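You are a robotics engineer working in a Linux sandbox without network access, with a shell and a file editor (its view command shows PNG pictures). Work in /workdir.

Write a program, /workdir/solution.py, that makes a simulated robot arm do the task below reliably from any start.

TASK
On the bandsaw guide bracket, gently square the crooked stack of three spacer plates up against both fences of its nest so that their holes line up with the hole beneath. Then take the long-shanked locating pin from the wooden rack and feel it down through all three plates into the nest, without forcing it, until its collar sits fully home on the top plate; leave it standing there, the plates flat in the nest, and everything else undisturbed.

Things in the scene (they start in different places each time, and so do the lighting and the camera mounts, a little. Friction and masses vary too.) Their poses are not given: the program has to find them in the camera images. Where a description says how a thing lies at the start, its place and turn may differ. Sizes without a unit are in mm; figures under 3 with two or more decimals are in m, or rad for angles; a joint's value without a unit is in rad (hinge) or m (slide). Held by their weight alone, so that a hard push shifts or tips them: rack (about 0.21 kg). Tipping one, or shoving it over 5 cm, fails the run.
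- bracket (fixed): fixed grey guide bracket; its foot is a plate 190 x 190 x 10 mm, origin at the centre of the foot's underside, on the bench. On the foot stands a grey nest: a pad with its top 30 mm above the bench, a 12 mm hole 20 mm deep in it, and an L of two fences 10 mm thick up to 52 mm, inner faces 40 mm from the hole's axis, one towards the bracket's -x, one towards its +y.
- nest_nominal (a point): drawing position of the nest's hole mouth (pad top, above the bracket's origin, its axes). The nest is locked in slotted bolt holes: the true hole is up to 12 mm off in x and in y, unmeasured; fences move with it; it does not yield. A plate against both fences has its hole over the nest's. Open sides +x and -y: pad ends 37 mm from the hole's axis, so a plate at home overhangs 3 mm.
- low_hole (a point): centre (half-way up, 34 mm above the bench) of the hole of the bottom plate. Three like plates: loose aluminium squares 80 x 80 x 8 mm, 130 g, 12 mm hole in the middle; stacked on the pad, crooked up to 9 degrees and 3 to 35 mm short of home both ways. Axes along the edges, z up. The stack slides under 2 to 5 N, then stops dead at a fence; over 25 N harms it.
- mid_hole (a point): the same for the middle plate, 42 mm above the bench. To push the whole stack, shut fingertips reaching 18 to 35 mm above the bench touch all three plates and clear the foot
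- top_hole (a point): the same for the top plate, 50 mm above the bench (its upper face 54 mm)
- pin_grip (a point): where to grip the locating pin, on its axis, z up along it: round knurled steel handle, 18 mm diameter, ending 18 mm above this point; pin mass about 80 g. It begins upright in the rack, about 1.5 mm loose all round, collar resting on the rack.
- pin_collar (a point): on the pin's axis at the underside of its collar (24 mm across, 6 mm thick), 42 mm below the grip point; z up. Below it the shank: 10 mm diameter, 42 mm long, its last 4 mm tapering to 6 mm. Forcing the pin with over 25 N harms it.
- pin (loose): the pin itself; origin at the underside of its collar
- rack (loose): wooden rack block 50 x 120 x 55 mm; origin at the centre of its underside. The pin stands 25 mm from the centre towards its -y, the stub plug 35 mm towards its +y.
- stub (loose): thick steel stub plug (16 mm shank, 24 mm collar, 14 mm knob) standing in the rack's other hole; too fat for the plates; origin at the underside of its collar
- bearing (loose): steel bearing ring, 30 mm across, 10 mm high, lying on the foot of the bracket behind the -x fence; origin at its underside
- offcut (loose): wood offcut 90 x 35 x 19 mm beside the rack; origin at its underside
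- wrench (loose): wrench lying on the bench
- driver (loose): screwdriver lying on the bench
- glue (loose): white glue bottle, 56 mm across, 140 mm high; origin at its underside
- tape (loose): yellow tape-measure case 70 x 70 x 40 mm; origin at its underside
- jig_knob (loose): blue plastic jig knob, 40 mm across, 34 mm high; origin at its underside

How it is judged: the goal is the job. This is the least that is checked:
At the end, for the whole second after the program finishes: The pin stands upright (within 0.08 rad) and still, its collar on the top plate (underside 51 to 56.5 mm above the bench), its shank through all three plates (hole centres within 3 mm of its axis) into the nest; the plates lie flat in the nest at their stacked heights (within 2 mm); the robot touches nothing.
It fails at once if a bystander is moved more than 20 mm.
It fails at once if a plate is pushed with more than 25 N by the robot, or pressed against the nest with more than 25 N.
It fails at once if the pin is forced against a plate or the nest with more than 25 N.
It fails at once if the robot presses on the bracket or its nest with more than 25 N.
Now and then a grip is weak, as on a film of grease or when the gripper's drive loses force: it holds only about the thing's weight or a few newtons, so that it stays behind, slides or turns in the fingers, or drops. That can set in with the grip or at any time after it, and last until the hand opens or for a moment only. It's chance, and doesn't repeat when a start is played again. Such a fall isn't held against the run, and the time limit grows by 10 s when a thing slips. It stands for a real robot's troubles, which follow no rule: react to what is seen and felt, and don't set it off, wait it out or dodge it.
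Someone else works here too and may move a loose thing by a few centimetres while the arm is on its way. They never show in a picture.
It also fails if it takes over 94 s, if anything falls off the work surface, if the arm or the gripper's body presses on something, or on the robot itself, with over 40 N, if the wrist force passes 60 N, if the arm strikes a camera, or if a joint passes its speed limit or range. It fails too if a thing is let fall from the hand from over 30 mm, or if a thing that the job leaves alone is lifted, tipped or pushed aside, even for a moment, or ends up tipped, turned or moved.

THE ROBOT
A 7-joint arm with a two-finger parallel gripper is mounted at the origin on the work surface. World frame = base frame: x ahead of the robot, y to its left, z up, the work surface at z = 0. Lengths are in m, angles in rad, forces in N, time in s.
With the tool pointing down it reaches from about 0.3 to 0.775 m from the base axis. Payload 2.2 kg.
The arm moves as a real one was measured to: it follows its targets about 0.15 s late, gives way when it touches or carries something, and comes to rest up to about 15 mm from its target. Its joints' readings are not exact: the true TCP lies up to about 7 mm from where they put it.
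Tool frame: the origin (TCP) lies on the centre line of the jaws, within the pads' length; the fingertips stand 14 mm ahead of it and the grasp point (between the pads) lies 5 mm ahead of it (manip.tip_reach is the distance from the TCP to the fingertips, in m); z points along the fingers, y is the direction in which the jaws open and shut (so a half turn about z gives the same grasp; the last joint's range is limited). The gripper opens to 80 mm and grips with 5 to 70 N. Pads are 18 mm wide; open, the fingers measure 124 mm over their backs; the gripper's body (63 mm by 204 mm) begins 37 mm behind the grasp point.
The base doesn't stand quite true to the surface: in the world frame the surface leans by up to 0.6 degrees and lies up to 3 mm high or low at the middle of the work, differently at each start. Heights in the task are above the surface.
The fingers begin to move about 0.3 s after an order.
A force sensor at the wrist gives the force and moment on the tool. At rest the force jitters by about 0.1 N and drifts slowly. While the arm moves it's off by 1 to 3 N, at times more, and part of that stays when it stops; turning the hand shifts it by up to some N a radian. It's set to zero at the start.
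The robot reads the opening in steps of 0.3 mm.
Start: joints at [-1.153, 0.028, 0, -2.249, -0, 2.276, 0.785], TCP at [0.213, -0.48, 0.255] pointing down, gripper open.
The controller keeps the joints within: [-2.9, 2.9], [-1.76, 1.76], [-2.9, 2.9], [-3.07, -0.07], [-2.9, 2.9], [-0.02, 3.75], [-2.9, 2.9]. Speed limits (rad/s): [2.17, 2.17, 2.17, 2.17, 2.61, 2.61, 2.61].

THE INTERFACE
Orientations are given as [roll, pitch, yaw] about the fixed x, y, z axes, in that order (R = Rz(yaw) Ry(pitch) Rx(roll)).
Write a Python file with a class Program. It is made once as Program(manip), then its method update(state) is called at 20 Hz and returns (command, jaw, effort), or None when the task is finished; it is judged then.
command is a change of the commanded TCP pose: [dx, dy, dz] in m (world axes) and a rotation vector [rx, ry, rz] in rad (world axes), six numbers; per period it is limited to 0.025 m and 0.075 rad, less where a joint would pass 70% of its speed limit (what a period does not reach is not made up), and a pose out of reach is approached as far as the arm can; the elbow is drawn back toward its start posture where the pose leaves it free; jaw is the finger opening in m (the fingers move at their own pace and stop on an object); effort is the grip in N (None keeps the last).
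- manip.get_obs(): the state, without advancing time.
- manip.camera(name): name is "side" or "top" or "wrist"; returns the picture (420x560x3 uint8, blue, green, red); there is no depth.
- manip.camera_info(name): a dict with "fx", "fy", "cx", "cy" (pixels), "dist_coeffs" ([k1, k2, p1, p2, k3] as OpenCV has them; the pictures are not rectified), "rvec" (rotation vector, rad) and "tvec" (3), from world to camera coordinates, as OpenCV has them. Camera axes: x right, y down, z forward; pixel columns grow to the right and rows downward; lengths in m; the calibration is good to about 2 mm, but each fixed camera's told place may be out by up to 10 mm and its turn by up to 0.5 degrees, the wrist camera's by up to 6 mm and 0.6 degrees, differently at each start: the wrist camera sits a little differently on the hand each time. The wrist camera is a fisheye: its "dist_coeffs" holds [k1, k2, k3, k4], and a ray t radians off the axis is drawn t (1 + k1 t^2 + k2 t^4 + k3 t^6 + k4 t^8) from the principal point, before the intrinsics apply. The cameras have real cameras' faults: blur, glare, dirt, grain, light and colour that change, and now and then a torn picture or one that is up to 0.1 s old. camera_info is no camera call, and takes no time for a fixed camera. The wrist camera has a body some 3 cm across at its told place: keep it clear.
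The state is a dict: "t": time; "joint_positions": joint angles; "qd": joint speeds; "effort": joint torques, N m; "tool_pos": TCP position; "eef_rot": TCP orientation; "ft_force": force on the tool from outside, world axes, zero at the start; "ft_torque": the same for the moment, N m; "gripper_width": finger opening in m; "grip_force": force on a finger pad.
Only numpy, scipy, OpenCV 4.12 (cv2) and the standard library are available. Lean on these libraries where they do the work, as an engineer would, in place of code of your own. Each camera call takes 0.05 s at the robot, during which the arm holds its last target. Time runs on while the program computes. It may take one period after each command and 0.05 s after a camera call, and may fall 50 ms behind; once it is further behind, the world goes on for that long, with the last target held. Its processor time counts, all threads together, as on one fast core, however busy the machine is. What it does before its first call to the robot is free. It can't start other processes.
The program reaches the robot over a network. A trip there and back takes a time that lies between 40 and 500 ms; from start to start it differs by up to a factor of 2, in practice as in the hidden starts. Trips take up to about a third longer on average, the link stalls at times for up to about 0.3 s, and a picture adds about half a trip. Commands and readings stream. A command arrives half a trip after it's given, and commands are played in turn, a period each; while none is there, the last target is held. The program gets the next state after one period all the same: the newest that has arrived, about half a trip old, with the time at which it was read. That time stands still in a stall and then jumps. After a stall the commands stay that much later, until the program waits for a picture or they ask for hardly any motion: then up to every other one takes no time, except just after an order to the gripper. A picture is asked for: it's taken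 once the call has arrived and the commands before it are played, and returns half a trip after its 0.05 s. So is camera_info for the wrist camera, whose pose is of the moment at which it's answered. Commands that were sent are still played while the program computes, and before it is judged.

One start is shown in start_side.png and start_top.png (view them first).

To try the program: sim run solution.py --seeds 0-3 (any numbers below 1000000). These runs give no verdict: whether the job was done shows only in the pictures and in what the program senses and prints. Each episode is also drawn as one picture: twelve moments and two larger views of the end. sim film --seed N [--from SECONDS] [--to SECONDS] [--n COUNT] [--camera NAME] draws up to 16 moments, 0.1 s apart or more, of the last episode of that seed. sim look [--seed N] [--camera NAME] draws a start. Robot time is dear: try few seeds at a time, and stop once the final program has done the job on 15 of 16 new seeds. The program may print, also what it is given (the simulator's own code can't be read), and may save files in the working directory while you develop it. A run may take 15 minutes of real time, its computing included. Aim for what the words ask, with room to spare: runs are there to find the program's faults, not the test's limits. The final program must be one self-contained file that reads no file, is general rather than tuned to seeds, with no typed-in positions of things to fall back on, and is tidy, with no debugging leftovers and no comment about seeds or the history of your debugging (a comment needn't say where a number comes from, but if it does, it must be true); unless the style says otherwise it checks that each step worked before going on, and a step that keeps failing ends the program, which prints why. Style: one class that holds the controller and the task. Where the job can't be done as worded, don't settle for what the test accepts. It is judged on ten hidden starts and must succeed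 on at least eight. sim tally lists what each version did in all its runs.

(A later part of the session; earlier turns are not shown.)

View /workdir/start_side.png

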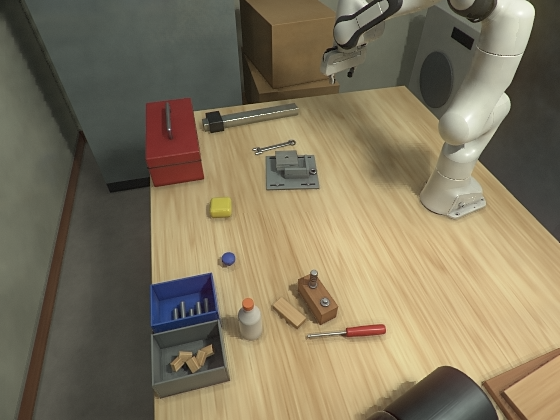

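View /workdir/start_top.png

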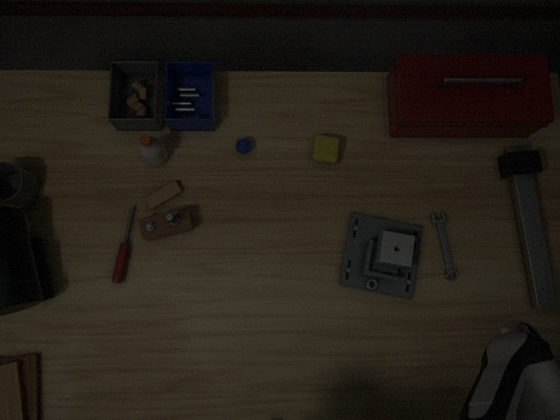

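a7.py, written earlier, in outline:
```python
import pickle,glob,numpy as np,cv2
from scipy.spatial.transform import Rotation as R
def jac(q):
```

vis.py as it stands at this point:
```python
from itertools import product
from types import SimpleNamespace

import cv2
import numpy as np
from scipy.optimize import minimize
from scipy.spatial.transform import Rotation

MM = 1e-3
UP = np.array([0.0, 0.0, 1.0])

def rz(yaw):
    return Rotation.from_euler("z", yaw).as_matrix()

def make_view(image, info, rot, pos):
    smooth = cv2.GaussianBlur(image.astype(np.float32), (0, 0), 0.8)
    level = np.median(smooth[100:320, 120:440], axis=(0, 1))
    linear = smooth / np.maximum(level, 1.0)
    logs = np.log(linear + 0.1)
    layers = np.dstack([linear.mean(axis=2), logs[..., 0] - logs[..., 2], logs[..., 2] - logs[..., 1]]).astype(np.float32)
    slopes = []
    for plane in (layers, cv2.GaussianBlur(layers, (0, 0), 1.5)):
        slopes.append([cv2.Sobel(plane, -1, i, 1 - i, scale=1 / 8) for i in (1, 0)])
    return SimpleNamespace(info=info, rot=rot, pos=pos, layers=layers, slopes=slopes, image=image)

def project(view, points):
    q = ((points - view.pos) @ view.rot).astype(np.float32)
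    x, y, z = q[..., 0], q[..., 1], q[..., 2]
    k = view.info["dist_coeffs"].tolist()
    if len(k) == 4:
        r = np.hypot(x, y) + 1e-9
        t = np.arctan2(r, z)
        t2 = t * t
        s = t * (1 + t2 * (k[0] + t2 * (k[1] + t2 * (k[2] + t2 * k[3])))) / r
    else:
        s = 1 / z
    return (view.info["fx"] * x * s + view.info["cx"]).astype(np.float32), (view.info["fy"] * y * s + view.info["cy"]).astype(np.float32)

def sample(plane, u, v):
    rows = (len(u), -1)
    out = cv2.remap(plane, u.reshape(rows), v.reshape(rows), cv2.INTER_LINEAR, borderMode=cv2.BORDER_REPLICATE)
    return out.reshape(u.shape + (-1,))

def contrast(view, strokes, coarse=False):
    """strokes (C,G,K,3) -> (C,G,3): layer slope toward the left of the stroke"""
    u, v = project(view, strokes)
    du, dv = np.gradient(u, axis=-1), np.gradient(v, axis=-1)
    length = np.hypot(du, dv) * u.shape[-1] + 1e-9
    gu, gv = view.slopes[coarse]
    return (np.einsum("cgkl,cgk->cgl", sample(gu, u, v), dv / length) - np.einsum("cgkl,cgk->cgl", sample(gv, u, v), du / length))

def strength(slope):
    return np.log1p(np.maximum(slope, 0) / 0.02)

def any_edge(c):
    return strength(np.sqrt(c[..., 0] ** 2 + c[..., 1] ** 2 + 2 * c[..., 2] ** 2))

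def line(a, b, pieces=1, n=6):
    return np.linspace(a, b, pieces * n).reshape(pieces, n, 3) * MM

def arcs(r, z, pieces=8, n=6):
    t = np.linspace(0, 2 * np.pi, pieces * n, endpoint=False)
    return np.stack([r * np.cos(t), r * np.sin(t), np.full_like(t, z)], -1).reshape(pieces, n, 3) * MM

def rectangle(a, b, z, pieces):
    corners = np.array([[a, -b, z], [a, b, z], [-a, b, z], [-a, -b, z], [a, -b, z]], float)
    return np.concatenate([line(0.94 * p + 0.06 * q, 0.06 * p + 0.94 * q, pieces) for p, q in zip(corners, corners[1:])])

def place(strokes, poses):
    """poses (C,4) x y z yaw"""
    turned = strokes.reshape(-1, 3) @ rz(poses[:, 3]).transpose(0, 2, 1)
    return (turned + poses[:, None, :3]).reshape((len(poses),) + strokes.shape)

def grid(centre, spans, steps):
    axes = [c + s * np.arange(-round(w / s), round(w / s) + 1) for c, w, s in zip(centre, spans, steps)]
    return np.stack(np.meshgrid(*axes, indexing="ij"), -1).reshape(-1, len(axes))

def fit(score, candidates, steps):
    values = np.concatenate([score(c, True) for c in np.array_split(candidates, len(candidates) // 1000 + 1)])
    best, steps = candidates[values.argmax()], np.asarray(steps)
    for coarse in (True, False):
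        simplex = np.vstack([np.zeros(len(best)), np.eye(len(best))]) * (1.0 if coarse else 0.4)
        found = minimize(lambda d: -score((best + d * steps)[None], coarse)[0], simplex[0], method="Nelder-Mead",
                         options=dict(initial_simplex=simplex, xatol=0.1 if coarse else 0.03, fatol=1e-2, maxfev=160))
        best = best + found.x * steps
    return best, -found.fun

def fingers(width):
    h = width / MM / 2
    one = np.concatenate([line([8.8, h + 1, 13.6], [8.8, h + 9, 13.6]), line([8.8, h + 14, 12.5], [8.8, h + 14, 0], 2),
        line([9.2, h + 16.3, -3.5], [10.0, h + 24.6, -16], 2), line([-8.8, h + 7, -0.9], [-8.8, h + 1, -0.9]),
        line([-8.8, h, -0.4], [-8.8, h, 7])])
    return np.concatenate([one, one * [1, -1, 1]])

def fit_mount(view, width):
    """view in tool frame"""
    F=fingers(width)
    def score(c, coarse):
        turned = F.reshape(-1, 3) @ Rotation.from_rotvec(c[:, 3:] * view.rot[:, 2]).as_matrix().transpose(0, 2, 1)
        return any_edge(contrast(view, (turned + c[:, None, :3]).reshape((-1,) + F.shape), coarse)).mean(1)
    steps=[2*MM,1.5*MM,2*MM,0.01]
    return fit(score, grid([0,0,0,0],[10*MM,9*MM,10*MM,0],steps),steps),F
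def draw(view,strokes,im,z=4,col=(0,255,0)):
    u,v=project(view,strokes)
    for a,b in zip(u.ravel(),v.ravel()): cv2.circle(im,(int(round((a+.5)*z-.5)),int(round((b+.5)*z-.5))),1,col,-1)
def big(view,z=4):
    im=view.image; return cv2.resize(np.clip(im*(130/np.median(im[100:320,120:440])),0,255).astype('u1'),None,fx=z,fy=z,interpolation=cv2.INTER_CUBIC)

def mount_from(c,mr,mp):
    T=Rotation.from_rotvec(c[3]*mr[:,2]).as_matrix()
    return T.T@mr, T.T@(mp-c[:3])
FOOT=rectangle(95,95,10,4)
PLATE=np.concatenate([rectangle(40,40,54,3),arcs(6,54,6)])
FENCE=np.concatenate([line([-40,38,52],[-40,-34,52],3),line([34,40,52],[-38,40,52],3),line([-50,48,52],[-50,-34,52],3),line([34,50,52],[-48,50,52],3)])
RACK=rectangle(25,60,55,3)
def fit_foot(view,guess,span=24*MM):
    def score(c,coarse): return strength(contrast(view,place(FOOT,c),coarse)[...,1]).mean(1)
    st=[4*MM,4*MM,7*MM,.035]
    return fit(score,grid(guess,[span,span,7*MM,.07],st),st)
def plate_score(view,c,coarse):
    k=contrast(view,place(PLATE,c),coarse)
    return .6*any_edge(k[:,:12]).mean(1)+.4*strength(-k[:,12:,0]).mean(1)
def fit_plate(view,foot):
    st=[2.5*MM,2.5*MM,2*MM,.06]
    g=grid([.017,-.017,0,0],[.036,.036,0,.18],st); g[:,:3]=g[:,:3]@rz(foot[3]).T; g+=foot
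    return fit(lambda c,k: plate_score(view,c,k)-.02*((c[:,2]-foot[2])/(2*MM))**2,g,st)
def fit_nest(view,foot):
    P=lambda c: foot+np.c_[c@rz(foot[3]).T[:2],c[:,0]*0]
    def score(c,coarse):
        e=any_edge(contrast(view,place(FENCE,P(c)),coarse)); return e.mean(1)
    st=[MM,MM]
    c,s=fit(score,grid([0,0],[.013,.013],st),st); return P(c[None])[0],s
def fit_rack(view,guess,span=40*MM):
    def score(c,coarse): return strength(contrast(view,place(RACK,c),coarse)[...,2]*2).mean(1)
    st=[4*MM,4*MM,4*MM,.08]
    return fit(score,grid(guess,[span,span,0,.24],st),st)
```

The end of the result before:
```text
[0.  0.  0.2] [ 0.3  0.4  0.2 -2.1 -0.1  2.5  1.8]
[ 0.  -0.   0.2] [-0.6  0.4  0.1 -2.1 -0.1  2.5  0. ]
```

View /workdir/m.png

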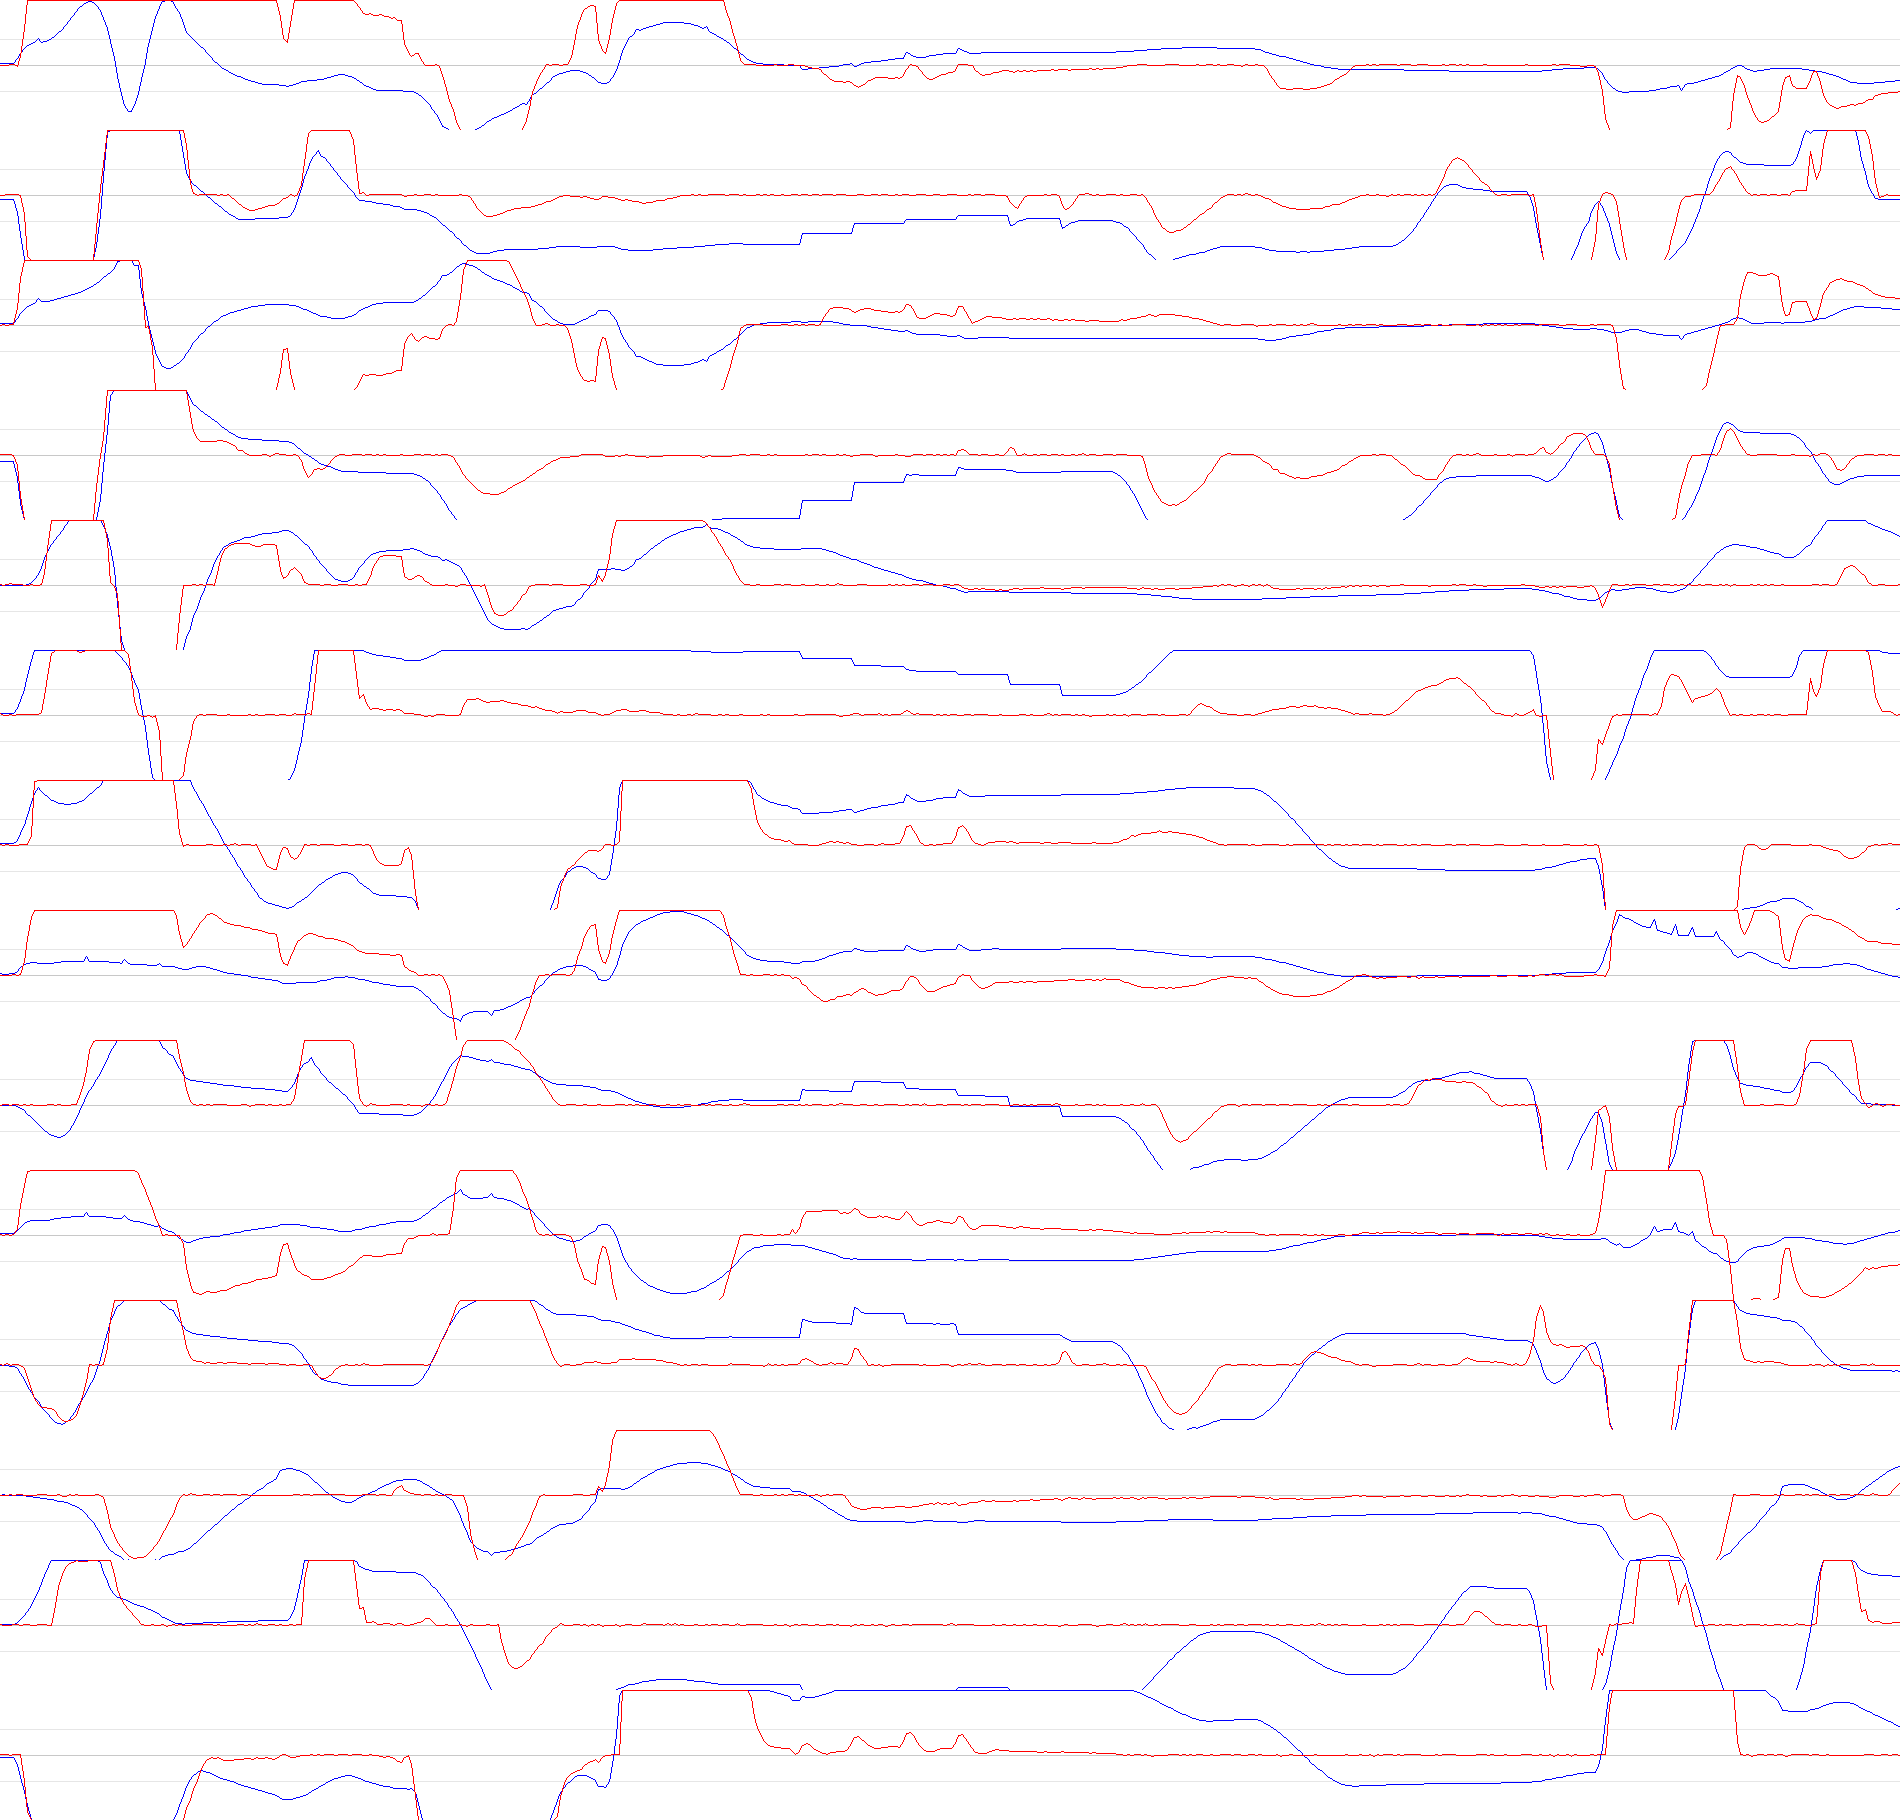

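```bash
cd /workdir; cat > solution.py <<'E'
"""Square a stack of plates in its nest, then put the locating pin through it.

Things are found roughly from overhead and then exactly by fitting their outlines
to wrist pictures. All contact is made under force control. Poses of things are
[x, y, z, yaw]; outlines are arrays of strokes, each a short run of 3D points.
"""
from collections import deque
from types import SimpleNamespace

import cv2
import numpy as np
from scipy.optimize import minimize
from scipy.spatial.transform import Rotation

MM = 1e-3
DT = 0.05
UP = np.array([0.0, 0.0, 1.0])
LEVEL = np.diag([1.0, 1.0, 0.0])

PLATE_TOP = 54 * MM
RACK_TOP = 55 * MM
PIN_IN_RACK = np.array([0.0, -25 * MM, RACK_TOP])
SHANK = 42 * MM
GRIP_HEIGHT = 42 * MM  # grip point above the collar's underside
GRASP_AHEAD = 5 * MM  # grasp point ahead of the TCP

OPEN = 80 * MM
PUSH_JAW = 28 * MM  # two fingertips a little apart keep the plates from turning
PUSH_HEIGHT = 29 * MM
PUSH_FORCE = 11.0
PIN_FORCE = 7.0
GRIP_FORCE = 40.0
TRAVEL_HEIGHT = 0.185
TURN_RANGE = np.radians([-112, 204])  # hand yaw less the arm's bearing


# ---------------------------------------------------------------- geometry

def rz(yaw):
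    return Rotation.from_euler("z", yaw).as_matrix()


def hand(angles):
    """Tool orientation for [roll, pitch, yaw] counted from pointing straight down."""
    return Rotation.from_euler("xyz", angles + np.array([np.pi, 0.0, 0.0]))


def at(pose, offset):
    return pose[:3] + rz(pose[3]) @ offset


def bearing(point):
    return np.arctan2(point[1], point[0])


def line(a, b, pieces=1):
    return np.linspace(a, b, pieces * 6).reshape(pieces, 6, 3) * MM


def arc(radius, z, pieces, middle=0.0, half=np.pi):
    t = middle + half * np.linspace(-1, 1, pieces * 6)
    points = np.stack([radius * np.cos(t), radius * np.sin(t), np.full_like(t, z)], -1)
    return points.reshape(pieces, 6, 3) * MM


def rectangle(a, b, z, pieces):
    c = np.array([[a, -b, z], [a, b, z], [-a, b, z], [-a, -b, z], [a, -b, z]], float)
    return np.concatenate([line(0.94 * p + 0.06 * q, 0.06 * p + 0.94 * q, pieces)
                           for p, q in zip(c, c[1:])])


def place(strokes, rotations, shifts):
    """One copy of an outline for each rotation and shift."""
    moved = strokes.reshape(-1, 3) @ rotations.transpose(0, 2, 1) + shifts[:, None]
    return moved.reshape((-1,) + strokes.shape)


def stand(strokes, poses):
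    return place(strokes, rz(poses[:, 3]), poses[:, :3])


FOOT = rectangle(95, 95, 10, 4)
PLATE = np.concatenate([rectangle(40, 40, 54, 3), arc(6, 54, 6)])
RACK = rectangle(25, 60, 55, 3)


def finger_outline(width):
    """Both fingers in the tool frame, as the wrist camera sees them."""
    h = width / MM / 2
    one = np.concatenate([
        line([8.8, h + 1, 13.6], [8.8, h + 9, 13.6]),
        line([8.8, h + 14, 12.5], [8.8, h + 14, 0], 2),
        line([9.2, h + 16.3, -3.5], [10, h + 24.6, -16], 2),
        line([-8.8, h + 7, -0.9], [-8.8, h + 1, -0.9]),
        line([-8.8, h, -0.4], [-8.8, h, 7])])
    return np.concatenate([one, one * [1, -1, 1]])


def pin_outline(eye, shank):
    """The pin in its own frame, as seen from the point eye above it."""
    near = bearing(eye)
    strokes = [arc(9, 60, 6), arc(12, 6, 4, near, 1.9), arc(12, 0, 2, near, 1.3)]
    for side in (-1, 1):
        angle = near + side * np.arccos(min(9 * MM / np.hypot(eye[0], eye[1]), 1))
        rim = np.array([np.cos(angle), np.sin(angle), 0])
        strokes.append(line(9 * rim + 20 * UP, 9 * rim + 58 * UP, 3))
        if shank:
            strokes.append(line(5 * rim - 38 * UP, 5 * rim - 22 * UP, 2))
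    if shank:
        strokes.append(arc(5, -38, 2, near, 1.4))
    return np.concatenate(strokes)


# ---------------------------------------------------------------- vision

def make_view(image, info, rot, pos):
    """A picture as layers of brightness, greyness and redness, with their slopes."""
    smooth = cv2.GaussianBlur(image.astype(np.float32), (0, 0), 0.8)
    linear = smooth / np.maximum(np.median(smooth[100:320:3, 120:440:3], axis=(0, 1)), 1)
    blue, green, red = cv2.split(np.log(linear + 0.1))
    layers = cv2.merge([linear.mean(axis=2), blue - red, red - green])
    slopes = [[cv2.Sobel(plane, -1, i, 1 - i, scale=1 / 8) for i in (1, 0)]
              for plane in (layers, cv2.GaussianBlur(layers, (0, 0), 1.5))]
    return SimpleNamespace(info=info, rot=rot, pos=pos, layers=layers, slopes=slopes)


def project(view, points):
    """Pixels of points, for the fisheye or the undistorted overhead camera."""
    x, y, z = np.moveaxis(((points - view.pos) @ view.rot).astype(np.float32), -1, 0)
    info = view.info
    if len(info["dist_coeffs"]) == 4:
        r = np.hypot(x, y) + 1e-9
        t = np.arctan2(r, z)
        scale = t * np.polyval(np.float32([*info["dist_coeffs"][::-1], 1]), t * t) / r
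    else:
        scale = 1 / z
    return np.float32(info["fx"] * x * scale + info["cx"]), np.float32(info["fy"] * y * scale + info["cy"])


def sample(layers, u, v):
    values = cv2.remap(layers, u.reshape(len(u), -1), v.reshape(len(v), -1), cv2.INTER_LINEAR,
                       borderMode=cv2.BORDER_REPLICATE)
    return values.reshape(u.shape + (-1,))


def contrast(view, outlines, coarse):
    """Mean slope of each layer across each stroke, toward the inside of a closed outline."""
    u, v = project(view, outlines)
    du, dv = np.gradient(u, axis=-1), np.gradient(v, axis=-1)
    norm = np.hypot(du, dv) * u.shape[-1] + 1e-9
    along_u, along_v = view.slopes[coarse]
    return (np.einsum("cskl,csk->csl", sample(along_u, u, v), dv / norm)
            - np.einsum("cskl,csk->csl", sample(along_v, u, v), du / norm))


def rising(slope):
    """Edge score of outlines from signed slopes; no single stroke can dominate it."""
    return np.log1p(np.maximum(slope, 0) / 0.02).mean(axis=1)


def any_edge(slopes):
    return rising(np.sqrt(slopes ** 2 @ [1.0, 1.0, 2.0]))


def grid(centre, spans, steps):
    axes = [c + s * np.arange(-round(w / s), round(w / s) + 1) for c, w, s in zip(centre, spans, steps)]
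    return np.stack(np.meshgrid(*axes, indexing="ij"), -1).reshape(-1, len(axes))


def fit(score, candidates, steps):
    """The best of the candidates, polished, and its score."""
    batches = np.array_split(candidates, len(candidates) // 1000 + 1)
    best = candidates[np.concatenate([score(c, True) for c in batches]).argmax()]
    corners = np.vstack([np.zeros(len(best)), np.eye(len(best))])
    for coarse, size in ((True, 1.0), (False, 0.4)):
        found = minimize(lambda d: -score((best + d * steps)[None], coarse)[0], corners[0],
                         method="Nelder-Mead",
                         options=dict(initial_simplex=corners * size, xatol=0.08 * size, fatol=0.01, maxfev=160))
        best = best + found.x * steps
    return best, -found.fun


def overhead_match(view, height, feature, template, radius, yaws):
    """Best normalised match of a turning template in a plan of the arm's reach."""
    cell = 4 * MM
    x, y = np.meshgrid(np.arange(0.16, 0.9, cell), np.arange(-0.6, 0.6, cell), indexing="ij")
    plan = feature(sample(view.layers, *project(view, np.dstack([x, y, np.full_like(x, height)]))))
    n = int(radius / cell)
    u, v = np.mgrid[-n:n + 1, -n:n + 1] * cell
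    best = (None, -np.inf)
    for yaw in yaws:
        pattern, mask = template(np.cos(yaw) * u + np.sin(yaw) * v, np.cos(yaw) * v - np.sin(yaw) * u)
        pattern = (pattern - pattern[mask].mean()) * mask
        match, total, squares = (
            cv2.matchTemplate(np.float32(a), np.float32(b), cv2.TM_CCORR)
            for a, b in ((plan, pattern / np.linalg.norm(pattern)), (plan, mask), (plan ** 2, mask)))
        match /= np.sqrt(squares - total ** 2 / mask.sum() + mask.sum() * 0.03 ** 2)
        _, score, _, (j, i) = cv2.minMaxLoc(match)
        if score > best[1]:
            best = np.array([x[i + n, j + n], y[i + n, j + n], 0.0, yaw]), score
    return best


def spot_bracket(view):
    def template(u, v):
        out = np.maximum(abs(u), abs(v)) - 95 * MM
        return 1.0 * (out < 0), out < 25 * MM

    return overhead_match(view, 10 * MM, lambda p: np.clip(p[..., 1], -0.1, 0.5), template, 0.17,
                          np.radians(np.arange(-45, 45, 6)))


def spot_rack(view):
    def brown(plan):
        red = plan[..., 2]
        return np.clip(np.minimum(red, 0.9 - red) - 0.5 * np.maximum(plan[..., 1], 0), -0.2, 0.3)

    def template(u, v):
        out = np.maximum(abs(u) - 25 * MM, abs(v) - 60 * MM)
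        steel = np.hypot(u, abs(v) - 30 * MM) < 13 * MM
        return 1.0 * (out < 0) - 1.5 * steel, out < 16 * MM

    return overhead_match(view, RACK_TOP, brown, template, 0.088, np.radians(np.arange(-90, 90, 10)))


def fit_mount(view, width):
    """Where the fingers appear to be, in a view given in the tool frame: shift and roll."""
    outline = finger_outline(width)

    def score(c, coarse):
        turns = Rotation.from_rotvec(c[:, 3:] * view.rot[:, 2]).as_matrix()
        return any_edge(contrast(view, place(outline, turns, c[:, :3]), coarse))

    steps = np.array([2 * MM, 1.5 * MM, 2 * MM, 0.01])
    return fit(score, grid([0, 0, -3 * MM, 0], [10 * MM, 9 * MM, 10 * MM, 0], steps), steps)


def fit_foot(view, guess, span):
    def score(c, coarse):
        return rising(contrast(view, stand(FOOT, c), coarse)[..., 1])

    steps = np.array([4 * MM, 4 * MM, 7 * MM, 0.035])
    return fit(score, grid(guess, [span, span, 7 * MM, 0.07], steps), steps)


def fit_plate(view, foot, centre, span, turn):
    """The top plate, sought within span of a point (x, y) of the bracket."""
    def score(c, coarse):
        slopes = contrast(view, stand(PLATE, c), coarse)
        return (0.6 * any_edge(slopes[:, :12]) + 0.4 * rising(-slopes[:, 12:, 0])
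                - 0.02 * ((c[:, 2] - foot[2]) / (2 * MM)) ** 2)

    steps = np.array([2.5 * MM, 2.5 * MM, 2 * MM, 0.06])
    candidates = grid([*centre, 0, 0], [span, span, 0, turn], steps)
    candidates[:, :3] = candidates[:, :3] @ rz(foot[3]).T
    return fit(score, candidates + foot, steps)


def fit_rack(view, guess, span, turn):
    def score(c, coarse):
        return rising(2 * contrast(view, stand(RACK, c), coarse)[..., 2])

    steps = np.array([4 * MM, 4 * MM, 4 * MM, 0.08])
    return fit(score, grid(guess, [span, span, 0, turn], steps), steps)


def fit_standing_pin(view, guess, span):
    """The underside of the collar of an upright pin."""
    outline = pin_outline(view.pos - guess, shank=False)

    def score(c, coarse):
        return (any_edge(contrast(view, outline + c[:, None, None], coarse))
                - 0.02 * ((c[:, 2] - guess[2]) / (2 * MM)) ** 2)

    steps = np.full(3, 1.5 * MM)
    return fit(score, grid(guess, [span, span, 0], steps), steps)


def held_pin_frames(holds):
    """Pin frames in the tool frame, for holds [x, y, slide, pitch] about the grasp point."""
    turns = Rotation.from_euler("xy", np.c_[np.full(len(holds), np.pi), holds[:, 3]]).as_matrix()
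    grips = np.c_[holds[:, :2], np.full(len(holds), GRASP_AHEAD)]
    return turns, grips - turns[:, :, 2] * (GRIP_HEIGHT + holds[:, 2:3])


def fit_held_pin(view, guess):
    """The hold on the pin, in a view given in the tool frame."""
    turn, origin = held_pin_frames(guess[None])
    outline = pin_outline((view.pos - origin[0]) @ turn[0], shank=True)

    def score(c, coarse):
        return any_edge(contrast(view, place(outline, *held_pin_frames(c)), coarse))

    steps = np.array([1.5 * MM, 1 * MM, 2 * MM, 0.03])
    return fit(score, grid(guess, [3 * MM, 0, 4 * MM, 0.03], steps), steps)


# ---------------------------------------------------------------- the program

class Program:
    """The task is a generator that moves a reference pose; update() makes the arm follow it."""

    def __init__(self, manip):
        self.manip = manip
        self.state = manip.get_obs()
        self.fresh = True
        self.pos = np.array(self.state["tool_pos"])
        self.angles = np.array([0.0, 0.0, self.state["eef_rot"][2]])
        self.sent = self.pos.copy(), self.tool_rot()
        self.trail = deque([(self.pos.copy(), hand(self.angles))] * 8, maxlen=8)
        self.bias = np.zeros(6)
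        self.error = np.zeros(6)
        self.servo_axes = np.eye(3)
        self.lever = np.zeros(3)
        self.forces = deque([np.zeros(3)], maxlen=6)
        self.jaw = OPEN
        self.task = self.run()

    # ---- control

    def update(self, state):
        self.fresh = state["t"] > self.state["t"]
        self.state = state
        self.forces.append(np.array(state["ft_force"]))
        try:
            next(self.task)
        except StopIteration:
            return None
        except RuntimeError as reason:
            print(f"Stopped at {state['t']:.1f} s: {reason}")
            return None
        return self.follow(), self.jaw, GRIP_FORCE

    def follow(self):
        """PI control on top of the arm's own, which friction leaves millimetres short."""
        rot, actual = hand(self.angles), self.tool_rot()
        self.trail.append((self.pos.copy(), rot))
        point = self.state["tool_pos"] + actual.apply(self.lever)
        due = list(self.trail)[1:5]  # the references that the lagging arm may have reached
        miss = min((p + r.apply(self.lever) - point for p, r in due), key=np.linalg.norm)
        twist = min(((r * actual.inv()).as_rotvec() for _, r in due), key=np.linalg.norm)
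        self.error = np.r_[self.servo_axes @ miss, twist]
        speed = (np.linalg.norm(due[0][0] - self.pos) + 0.2 * (due[0][1] * rot.inv()).magnitude()) / (6 * DT)
        push = np.clip(self.error, -np.repeat([6 * MM, 0.04], 3), np.repeat([6 * MM, 0.04], 3))
        push /= 1 + (speed / 0.1) ** 2
        if self.fresh:
            self.bias += np.repeat([3.0, 2.5], 3) * push * DT
        offset = self.bias + 0.4 * push
        target = self.pos + offset[:3], Rotation.from_rotvec(offset[3:]) * rot
        command = np.r_[target[0] - self.sent[0], (target[1] * self.sent[1].inv()).as_rotvec()]
        self.sent = target
        return command

    def tool_rot(self):
        return Rotation.from_euler("xyz", self.state["eef_rot"])

    def force(self, samples=2):
        return np.mean(list(self.forces)[-samples:], axis=0)

    def wait(self, seconds):
        for _ in range(round(seconds / DT)):
            yield

    def move(self, pos, angles=None, speed=0.33, guard=12.0):
        """Straight move of the reference; False if it met more than guard newtons."""
        start, start_angles = self.pos.copy(), self.angles.copy()
        shift = pos - start
        turn = np.zeros(3) if angles is None else angles - start_angles
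        wrist_turn = turn[2] - (bearing(pos) - bearing(start))
        cruise = max(np.linalg.norm(shift) / speed, np.linalg.norm(turn) / 1.3, abs(wrist_turn) / 1.5, DT)
        ramp = 9 if cruise > 0.8 else 5
        rates = np.convolve(np.ones(int(np.ceil(cruise / DT))), np.hanning(ramp + 2)[1:-1])
        zero = self.force(4)
        for share in np.cumsum(rates) / rates.sum():
            if np.linalg.norm(self.force(3) - zero) > guard:
                self.pos = self.trail[0][0].copy()
                return False
            self.pos, self.angles = start + share * shift, start_angles + share * turn
            yield
        return True

    def travel(self, pos, angles=None, speed=0.33):
        if not (yield from self.move(pos, angles, speed)):
            yield from self.wait(0.5)
            raise RuntimeError("the hand met an obstacle")

    def settle(self, tolerance, limit=1.5):
        yield from self.wait(0.35)
        for _ in range(round(limit / DT)):
            if self.fresh and np.linalg.norm(self.error[:3]) < tolerance and np.linalg.norm(self.error[3:5]) < 12 * tolerance:
                return
            yield

    def give_way(self, axes, force, slack):
        """Yield along the given axes to a force greater than slack."""
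        force = axes @ force
        size = np.linalg.norm(force)
        if size > slack:
            shift = -axes @ self.error[:3]
            self.bias[:3] -= shift
            self.trail = deque([(p + shift, r) for p, r in self.trail], maxlen=8)
            step = force / size * min(2 * MM * (size - slack), 8 * MM) * DT
            self.pos = self.pos + shift
            self.bias[:3] += step

    def press(self, direction, limit, reach, speed, soft_axes, drift=0.0):
        """Advance until stopped dead under limit newtons (True) or past reach (False)."""
        zero, start = self.force(6), self.state["tool_pos"] @ direction
        self.servo_axes = np.eye(3) - np.outer(direction, direction)
        progress = deque(maxlen=8)
        for _ in range(round((reach / speed + 5) / DT)):
            if self.fresh:
                felt = self.force() - zero
                load = -felt @ direction
                progress.append(self.state["tool_pos"] @ direction - start)
                if progress[-1] > reach:
                    break
                if load > 0.8 * limit and len(progress) == 8 and np.ptp(progress) < 0.3 * MM:
                    return True
                step = np.clip(3 * MM * (limit - load), -speed, speed) * DT
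                self.pos = self.pos + step * (direction + drift * (load > 1.5))
                self.give_way(soft_axes, felt, 1.5)
            yield
        return False

    def back_off(self, direction, distance):
        """Leave a contact made by press()."""
        sunk = (self.pos - self.state["tool_pos"]) @ direction
        yield from self.move(self.pos - (sunk + distance) * direction, speed=0.06, guard=np.inf)
        self.servo_axes = np.eye(3)

    # ---- looking

    def picture(self, name):
        image = self.manip.camera(name)
        self.state = self.manip.get_obs()
        return image

    def look(self):
        """A wrist view in the world frame."""
        image = self.picture("wrist")
        rot = self.tool_rot().as_matrix()
        return make_view(image, self.lens, rot @ self.mount_rot, rot @ self.mount_pos + self.state["tool_pos"])

    def in_tool_frame(self, view):
        return SimpleNamespace(**{**vars(view), "rot": self.mount_rot, "pos": self.mount_pos})

    def find(self, what, finder, threshold, look=None):
        """Look until finder is sure of a thing."""
        for _ in range(4):
            view = (look or self.look)()
            found, score = finder(view)
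            if score > threshold:
                return found, view
            yield from self.wait(0.2)
        raise RuntimeError(f"cannot make out {what}")

    def calibrate(self):
        """Correct the wrist camera's mount by where it sees the fingers."""
        self.lens = self.manip.camera_info("wrist")
        to_tool, told = self.tool_rot().as_matrix().T, Rotation.from_rotvec(self.lens["rvec"]).as_matrix().T
        self.mount_rot = to_tool @ told
        self.mount_pos = to_tool @ (-told @ self.lens["tvec"] - self.state["tool_pos"])
        seen, _ = yield from self.find("the fingers", lambda v: fit_mount(self.in_tool_frame(v), OPEN), 1.3)
        undo = Rotation.from_rotvec(-seen[3] * self.mount_rot[:, 2]).as_matrix()
        self.mount_rot, self.mount_pos = undo @ self.mount_rot, undo @ (self.mount_pos - seen[:3])

    def look_overhead(self):
        info = self.manip.camera_info("top")
        rot = Rotation.from_rotvec(info["rvec"]).as_matrix().T
        return make_view(self.picture("top"), info, rot, -rot @ info["tvec"])

    # ---- the task

    def run(self):
        self.foot, _ = yield from self.find("the bracket", spot_bracket, 0.6, self.look_overhead)
        self.rack, _ = yield from self.find("the rack", spot_rack, 0.3, self.look_overhead)
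        yield from self.calibrate()
        yield from self.square_stack()
        yield from self.take_pin()
        yield from self.insert_pin()

    def view_stack(self, yaw, height, span):
        spot = self.foot[:3] + rz(yaw) @ [-50 * MM, 0, height]
        yield from self.travel(spot, np.array([0, 0, yaw]))
        yield from self.wait(0.45)
        self.foot, _ = yield from self.find("the bracket's foot", lambda v: fit_foot(v, self.foot, span), 0.8)
        self.plate, _ = yield from self.find(
            "the top plate", lambda v: fit_plate(v, self.foot, [17 * MM, -17 * MM], 36 * MM, 0.18), 1.0)

    def square_stack(self):
        self.jaw = PUSH_JAW
        axes = rz(self.foot[3]).T
        yaw = self.foot[3] + np.pi
        turn = np.pi if yaw - bearing(at(self.foot, [60 * MM, -20 * MM, 0])) < TURN_RANGE[1] else 0.0
        yield from self.view_stack(self.foot[3] + turn, TRAVEL_HEIGHT - 0.01, 24 * MM)
        axes = rz(self.foot[3]).T
        yield from self.push(-axes[0], axes[1], self.foot[3] + turn)
        yield from self.view_stack(self.foot[3] + np.pi / 2, 0.135, 4 * MM)
        yield from self.push(axes[1], -axes[0], self.foot[3] + np.pi / 2)
        yield from self.view_stack(self.foot[3] + np.pi / 2, 0.135, 4 * MM)

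    def push(self, direction, other, yaw):
        level = self.foot[2] + PUSH_HEIGHT + self.manip.tip_reach
        gap = 13 * MM + 30 * MM * abs(self.plate[3] - self.foot[3])
        start = LEVEL @ self.plate[:3] - direction * (49 * MM + gap) + level * UP
        yield from self.travel(start + 45 * MM * UP, np.array([0, 0, yaw]), 0.2)
        yield from self.settle(3 * MM)
        yield from self.move(start, speed=0.05, guard=6.0)
        yield from self.settle(1.5 * MM)
        stopped = yield from self.press(direction, PUSH_FORCE, gap + 48 * MM, 0.018, np.outer(other, other), 0.15 * other)
        print("push", stopped, self.state["t"], (self.state["tool_pos"] - self.foot[:3]) @ rz(self.foot[3]) * 1e3)
        self.look()
        yield from self.back_off(direction, 10 * MM)
        yield from self.travel(LEVEL @ self.pos + 0.125 * UP, speed=0.2)

    def take_pin(self):
        self.jaw = OPEN
        yaw = self.rack[3] + np.pi / 2 * 0
        yield from self.travel(LEVEL @ self.pos + 0.165 * UP)
        yield from self.travel(at(self.rack, [0, 0, TRAVEL_HEIGHT]) + rz(yaw) @ [-20 * MM, 0, 0], np.array([0, 0, yaw]))
        yield from self.wait(0.45)
        self.rack, view = yield from self.find("the rack", lambda v: fit_rack(v, self.rack, 48 * MM, 0.32), 0.7)
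        ends = [fit_standing_pin(view, at(self.rack, PIN_IN_RACK * [1, s, 1]), 3 * MM) for s in (1, -1)]
        pin = max(ends, key=lambda e: e[1])[0]
        grasp = (GRIP_HEIGHT + GRASP_AHEAD) * UP
        yield from self.travel(pin + grasp + 38 * MM * UP, speed=0.15)
        yield from self.settle(1.5 * MM)
        self.rack, view = yield from self.find("the rack", lambda v: fit_rack(v, self.rack, 8 * MM, 0.08), 0.7)
        pin, _ = fit_standing_pin(view, LEVEL @ pin + at(self.rack, PIN_IN_RACK)[2] * UP, 3 * MM)
        yield from self.move(pin + grasp, speed=0.05, guard=6.0)
        self.jaw = 30 * MM
        yield from self.settle(0.7 * MM)
        self.look()
        self.jaw = 0.0
        yield from self.wait(0.9)
        self.look()
        self.lever = np.array([0, 0, GRASP_AHEAD + GRIP_HEIGHT + SHANK])
        yield from self.move(self.pos + 45 * MM * UP, speed=0.03)
        yield from self.travel(LEVEL @ self.pos + TRAVEL_HEIGHT * UP, speed=0.1)
        yield from self.wait(0.3)
        self.hold, _ = fit_held_pin(self.in_tool_frame(self.look()), np.zeros(4))

    def insert_pin(self):
        angles = np.array([0, 0, self.foot[3]])

        def tcp(above):
            turn, origin = held_pin_frames(self.hold[None])
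            self.lever = origin[0] - SHANK * turn[0][:, 2]
            return self.plate[:3] + (PLATE_TOP + above) * UP - hand(angles).apply(self.lever)

        yield from self.travel(tcp(40 * MM), angles, 0.25)
        yield from self.travel(tcp(22 * MM), angles, 0.05)
        yield from self.settle(1.5 * MM)
        centre = (self.plate[:3] - self.foot[:3]) @ rz(self.foot[3])
        self.plate, view = yield from self.find("the top plate", lambda v: fit_plate(v, self.foot, centre[:2], 5 * MM, 0), 1.0)
        self.hold, _ = fit_held_pin(self.in_tool_frame(view), self.hold)
        yield from self.move(tcp(6 * MM), speed=0.02)
        yield from self.settle(0.5 * MM)
        self.look()
        stopped = yield from self.press(-UP, PIN_FORCE, 60 * MM, 0.012, LEVEL)
        print("insert", stopped, self.state["t"], (self.state["tool_pos"] - tcp(0)) * 1e3)
        self.look()
        self.jaw = OPEN
        yield from self.back_off(-UP, 0)
        yield from self.wait(0.6)
        yield from self.travel(self.pos + 60 * MM * UP, speed=0.1)
        yield from self.wait(0.4)
        fit_standing_pin(self.look(), at(self.plate, PLATE_TOP * UP), 3 * MM)
E
cat > devtail.py <<'E'

import pickle as _pk, time as _tm
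np.set_printoptions(precision=1,suppress=True,linewidth=200)
_G=SimpleNamespace(prog=None,pics=[],fits=[],log=[],last=None)
_mv=make_view
def make_view(image,info,rot,pos):
    v=_mv(image,info,rot,pos); v.idx=len(_G.pics); _G.pics.append((image,info,rot,pos,_G.prog.state)); return v
_ct=contrast
def contrast(view,outlines,coarse):
    _G.last=(view,outlines); return _ct(view,outlines,coarse)
def _wrap(name):
    f=globals()[name]
    def g(view,*a,**k):
        _G.last=None; r=f(view,*a,**k); uv=None
        if _G.last is not None: uv=project(_G.last[0],_G.last[1][:1])
        _G.fits.append((name,view.idx,r,uv,a,(view.rot,view.pos)))
        if r[0] is not None: print('  %5.1f %s #%d'%(_G.prog.state['t'],name,view.idx),np.asarray(r[0])*1e3,'%.2f'%r[1])
        return r
    globals()[name]=g
for _n in [n for n in list(globals()) if n.startswith(('fit_','spot_'))]: _wrap(_n)
_P=Program
class Program(_P):
    def __init__(s,m):
        _G.prog=s; _G.pics=[]; _G.fits=[]; _G.log=[]; s._done=False; super().__init__(m)
        s._name='d/r_%s.pkl'%_tm.strftime('%H%M%S')+'%05d'%np.random.default_rng().integers(1e5); print(s._name)
    def _save(s): _pk.dump((_G.log,_G.pics,_G.fits),open(s._name,'wb'))
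    def update(s,st):
        try: r=super().update(st)
        except Exception: s._save(); raise
        _G.log.append((st,s.pos.copy(),s.angles.copy(),s.bias.copy(),s.error.copy(),s.jaw))
        if r is None or len(_G.log)%100==0 or np.linalg.norm(st['ft_force'])>20: s._save()
        return r
E
cat > run.sh <<'E'
cat solution.py devtail.py > dev.py; sim run dev.py --seeds $1 2>&1 | tee last.txt
python3 - <<'P'
import re,os
t=open('last.txt').read()
for s,f in re.findall(r'seed (\d+): (?:(?!\nseed ).)*?(d/r_\S+)',t,re.S):
    if os.path.exists(f): os.replace(f,f'd/s{s}.pkl')
P
E
cat > show.py <<'E'
import pickle,sys,numpy as np,cv2
from a7 import plot
def tiles(s,idx=None,z=3,box=(190,100,390,320),only=None):
    log,pics,fits=pickle.load(open(f'd/s{s}.pkl','rb')); out=[]
    for i,(im,info,_,_,st) in enumerate(pics):
        if len(info['dist_coeffs'])!=4 or (idx and i not in idx): continue
        if only and not any(f[1]==i and f[0] in only for f in fits): continue
        B=cv2.resize(np.clip(im*(130/np.median(im[100:320,120:440])),0,255).astype('u1'),None,fx=z,fy=z,interpolation=cv2.INTER_CUBIC)
        for f,c in zip([f for f in fits if f[1]==i and f[3] is not None],[(0,255,0),(0,0,255),(255,255,0),(255,0,255)]*4):
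            for a,b in zip(f[3][0].ravel(),f[3][1].ravel()): cv2.circle(B,(int((a+.5)*z),int((b+.5)*z)),1 if z>3 else 0,c,-1)
        B=B[box[1]*z:box[3]*z,box[0]*z:box[2]*z].copy(); cv2.putText(B,'s%s #%d %.1f'%(s,i,st['t']),(5,20),0,.7,(255,0,0),2); out.append(B)
    return out
def sheet(out,n,name='m.png'):
    out=out+[out[0]*0]*(-len(out)%n); cv2.imwrite(name,np.vstack([np.hstack(out[k:k+n]) for k in range(0,len(out),n)]))
def trace(s,t0=0,t1=200):
    log=[l for l in pickle.load(open(f'd/s{s}.pkl','rb'))[0] if t0<=l[0]['t']<=t1]
    F=np.array([l[0]['ft_force'] for l in log]);E=np.array([l[4] for l in log])*1e3;P=np.array([l[0]['tool_pos'] for l in log])*1e3
    ims=[plot(F.T,lim=15),plot(E.T[:3]*2,lim=15),plot(E.T[3:],lim=40),plot([(P[:,2]-110)/4,[l[0]['gripper_width']*250 for l in log],[l[0]['grip_force']/2 for l in log]])]
    im=np.vstack(ims); T=np.array([l[0]['t'] for l in log])
    for t in range(int(T[0])+1,int(T[-1])+1,2 if T[-1]-T[0]>30 else 1):
        x=int(np.searchsorted(T,t)/len(T)*1900); cv2.putText(im,str(t),(x,795),0,.4,(0,0,0)); im[::6,min(x,1899)]=150
    return im
E
bash run.sh 0-1
```

```text
seed 0: ran (47.48 s, 0.6 s of it while the program computed)
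  peaks (forces smoothed over 0.04 s; joint_speed as a share of its limit): {'wrist_N': 10.36, 'joint_speed': 0.47}
  printed:
    d/r_071030.pkl00501
        0.1 spot_bracket #0 [ 536.   256.     0.  -366.5] 0.92
        0.3 spot_rack #1 [ 472.  -116.     0.   523.6] 0.76
        0.6 fit_mount #2 [-3.   2.1 -5.  -6.5] 2.22
        4.6 fit_foot #3 [ 530.8  245.4   -0.7 -380.1] 1.70
        4.8 fit_plate #4 [ 544.7  232.3    1.5 -370.6] 2.23
    push True 10.0833 [57.1 -6.6 43.1]
       13.8 fit_foot #6 [ 528.4  248.9    0.6 -384.6] 1.63
       13.9 fit_plate #7 [ 535.5  238.8    2.2 -386.5] 2.12
    push True 19.4333 [ 11.  -40.4  42.4]
       21.6 fit_foot #9 [ 528.6  248.2    1.  -384.5] 1.63
       21.7 fit_plate #10 [ 541.2  251.6    1.8 -385.5] 2.08
       24.1 fit_rack #11 [ 465.4 -123.    -0.1  543.3] 1.37
       24.1 fit_standing_pin #11 [ 477.4 -145.    54.2] 2.06
       24.1 fit_standing_pin #11 [446.6 -93.7  55. ] 1.21
       26.8 fit_rack #12 [ 466.3 -121.     0.7  546.8] 1.25
       26.8 fit_standing_pin #12 [ 478.  -143.5   54.7] 1.96
       34.1 fit_held_pin #15 [-0.7  1.2  4.3 37.5] 1.68
       38.7 fit_plate #16 [ 541.7  252.     3.3 -389. ] 2.10
       38.7 fit_held_pin #16 [ -3.4   1.    6.1 193. ] 1.67
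    insert True 43.7 [ 0.5  0.1 -4.8]
       46.1 fit_standing_pin #19 [538.5 253.9  56.5] 0.81
seed 1: ran (49.9 s, 1.27 s of it while the program computed)
  peaks (forces smoothed over 0.04 s; joint_speed as a share of its limit): {'wrist_N': 10.12, 'joint_speed': 0.61}
  printed:
    d/r_071031.pkl46380
        0.1 spot_bracket #0 [ 524.  -260.     0.   366.5] 0.94
        0.3 spot_rack #1 [520. 288.   0.   0.] 0.64
        0.7 fit_mount #2 [-2.  -4.1 -4.3 -4.2] 2.44
        2.9 fit_foot #3 [ 534.  -277.6   -4.5  369. ] 1.72
        3.1 fit_plate #4 [ 551.5 -292.7   -2.9  390.3] 2.23
    push True 9.7083 [ 41.5 -20.1  43. ]
       13.5 fit_foot #6 [ 533.4 -282.3   -4.1  367.3] 1.67
       13.7 fit_plate #7 [ 530.8 -299.7   -2.3  365.6] 1.97
    push True 19.8667 [ -8.5 -39.5  43.1]
       22.1 fit_foot #9 [ 534.8 -281.1   -2.6  362.2] 1.64
       22.3 fit_plate #10 [ 522.8 -277.6   -1.2  361.8] 2.08
       25.6 fit_rack #11 [530.5 265.7  -1.    8.9] 1.71
       25.6 fit_standing_pin #11 [529.6 241.1  53.5] 1.80
       25.6 fit_standing_pin #11 [535.7 299.5  53.9] 1.48
       28.2 fit_rack #12 [530.2 264.9  -1.    4.7] 1.44
       28.2 fit_standing_pin #12 [528.2 240.   52.3] 1.95
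       34.0 fit_held_pin #15 [  1.8  -0.1  -1.5 -45.1] 1.84
       38.1 fit_plate #16 [ 522.5 -275.7   -1.2  360.1] 1.87
       38.1 fit_held_pin #16 [  1.5  -0.1  -1.1 -26.1] 1.47
    insert True 46.05 [  0.3  -0.  -42.1]
       48.5 fit_standing_pin #19 [ 525.3 -275.8   53.9] 1.40
seed 0 drawn, picture: /workdir/pics/film_6_0.png
seed 1 drawn, picture: /workdir/pics/film_6_1.png
2 run
```

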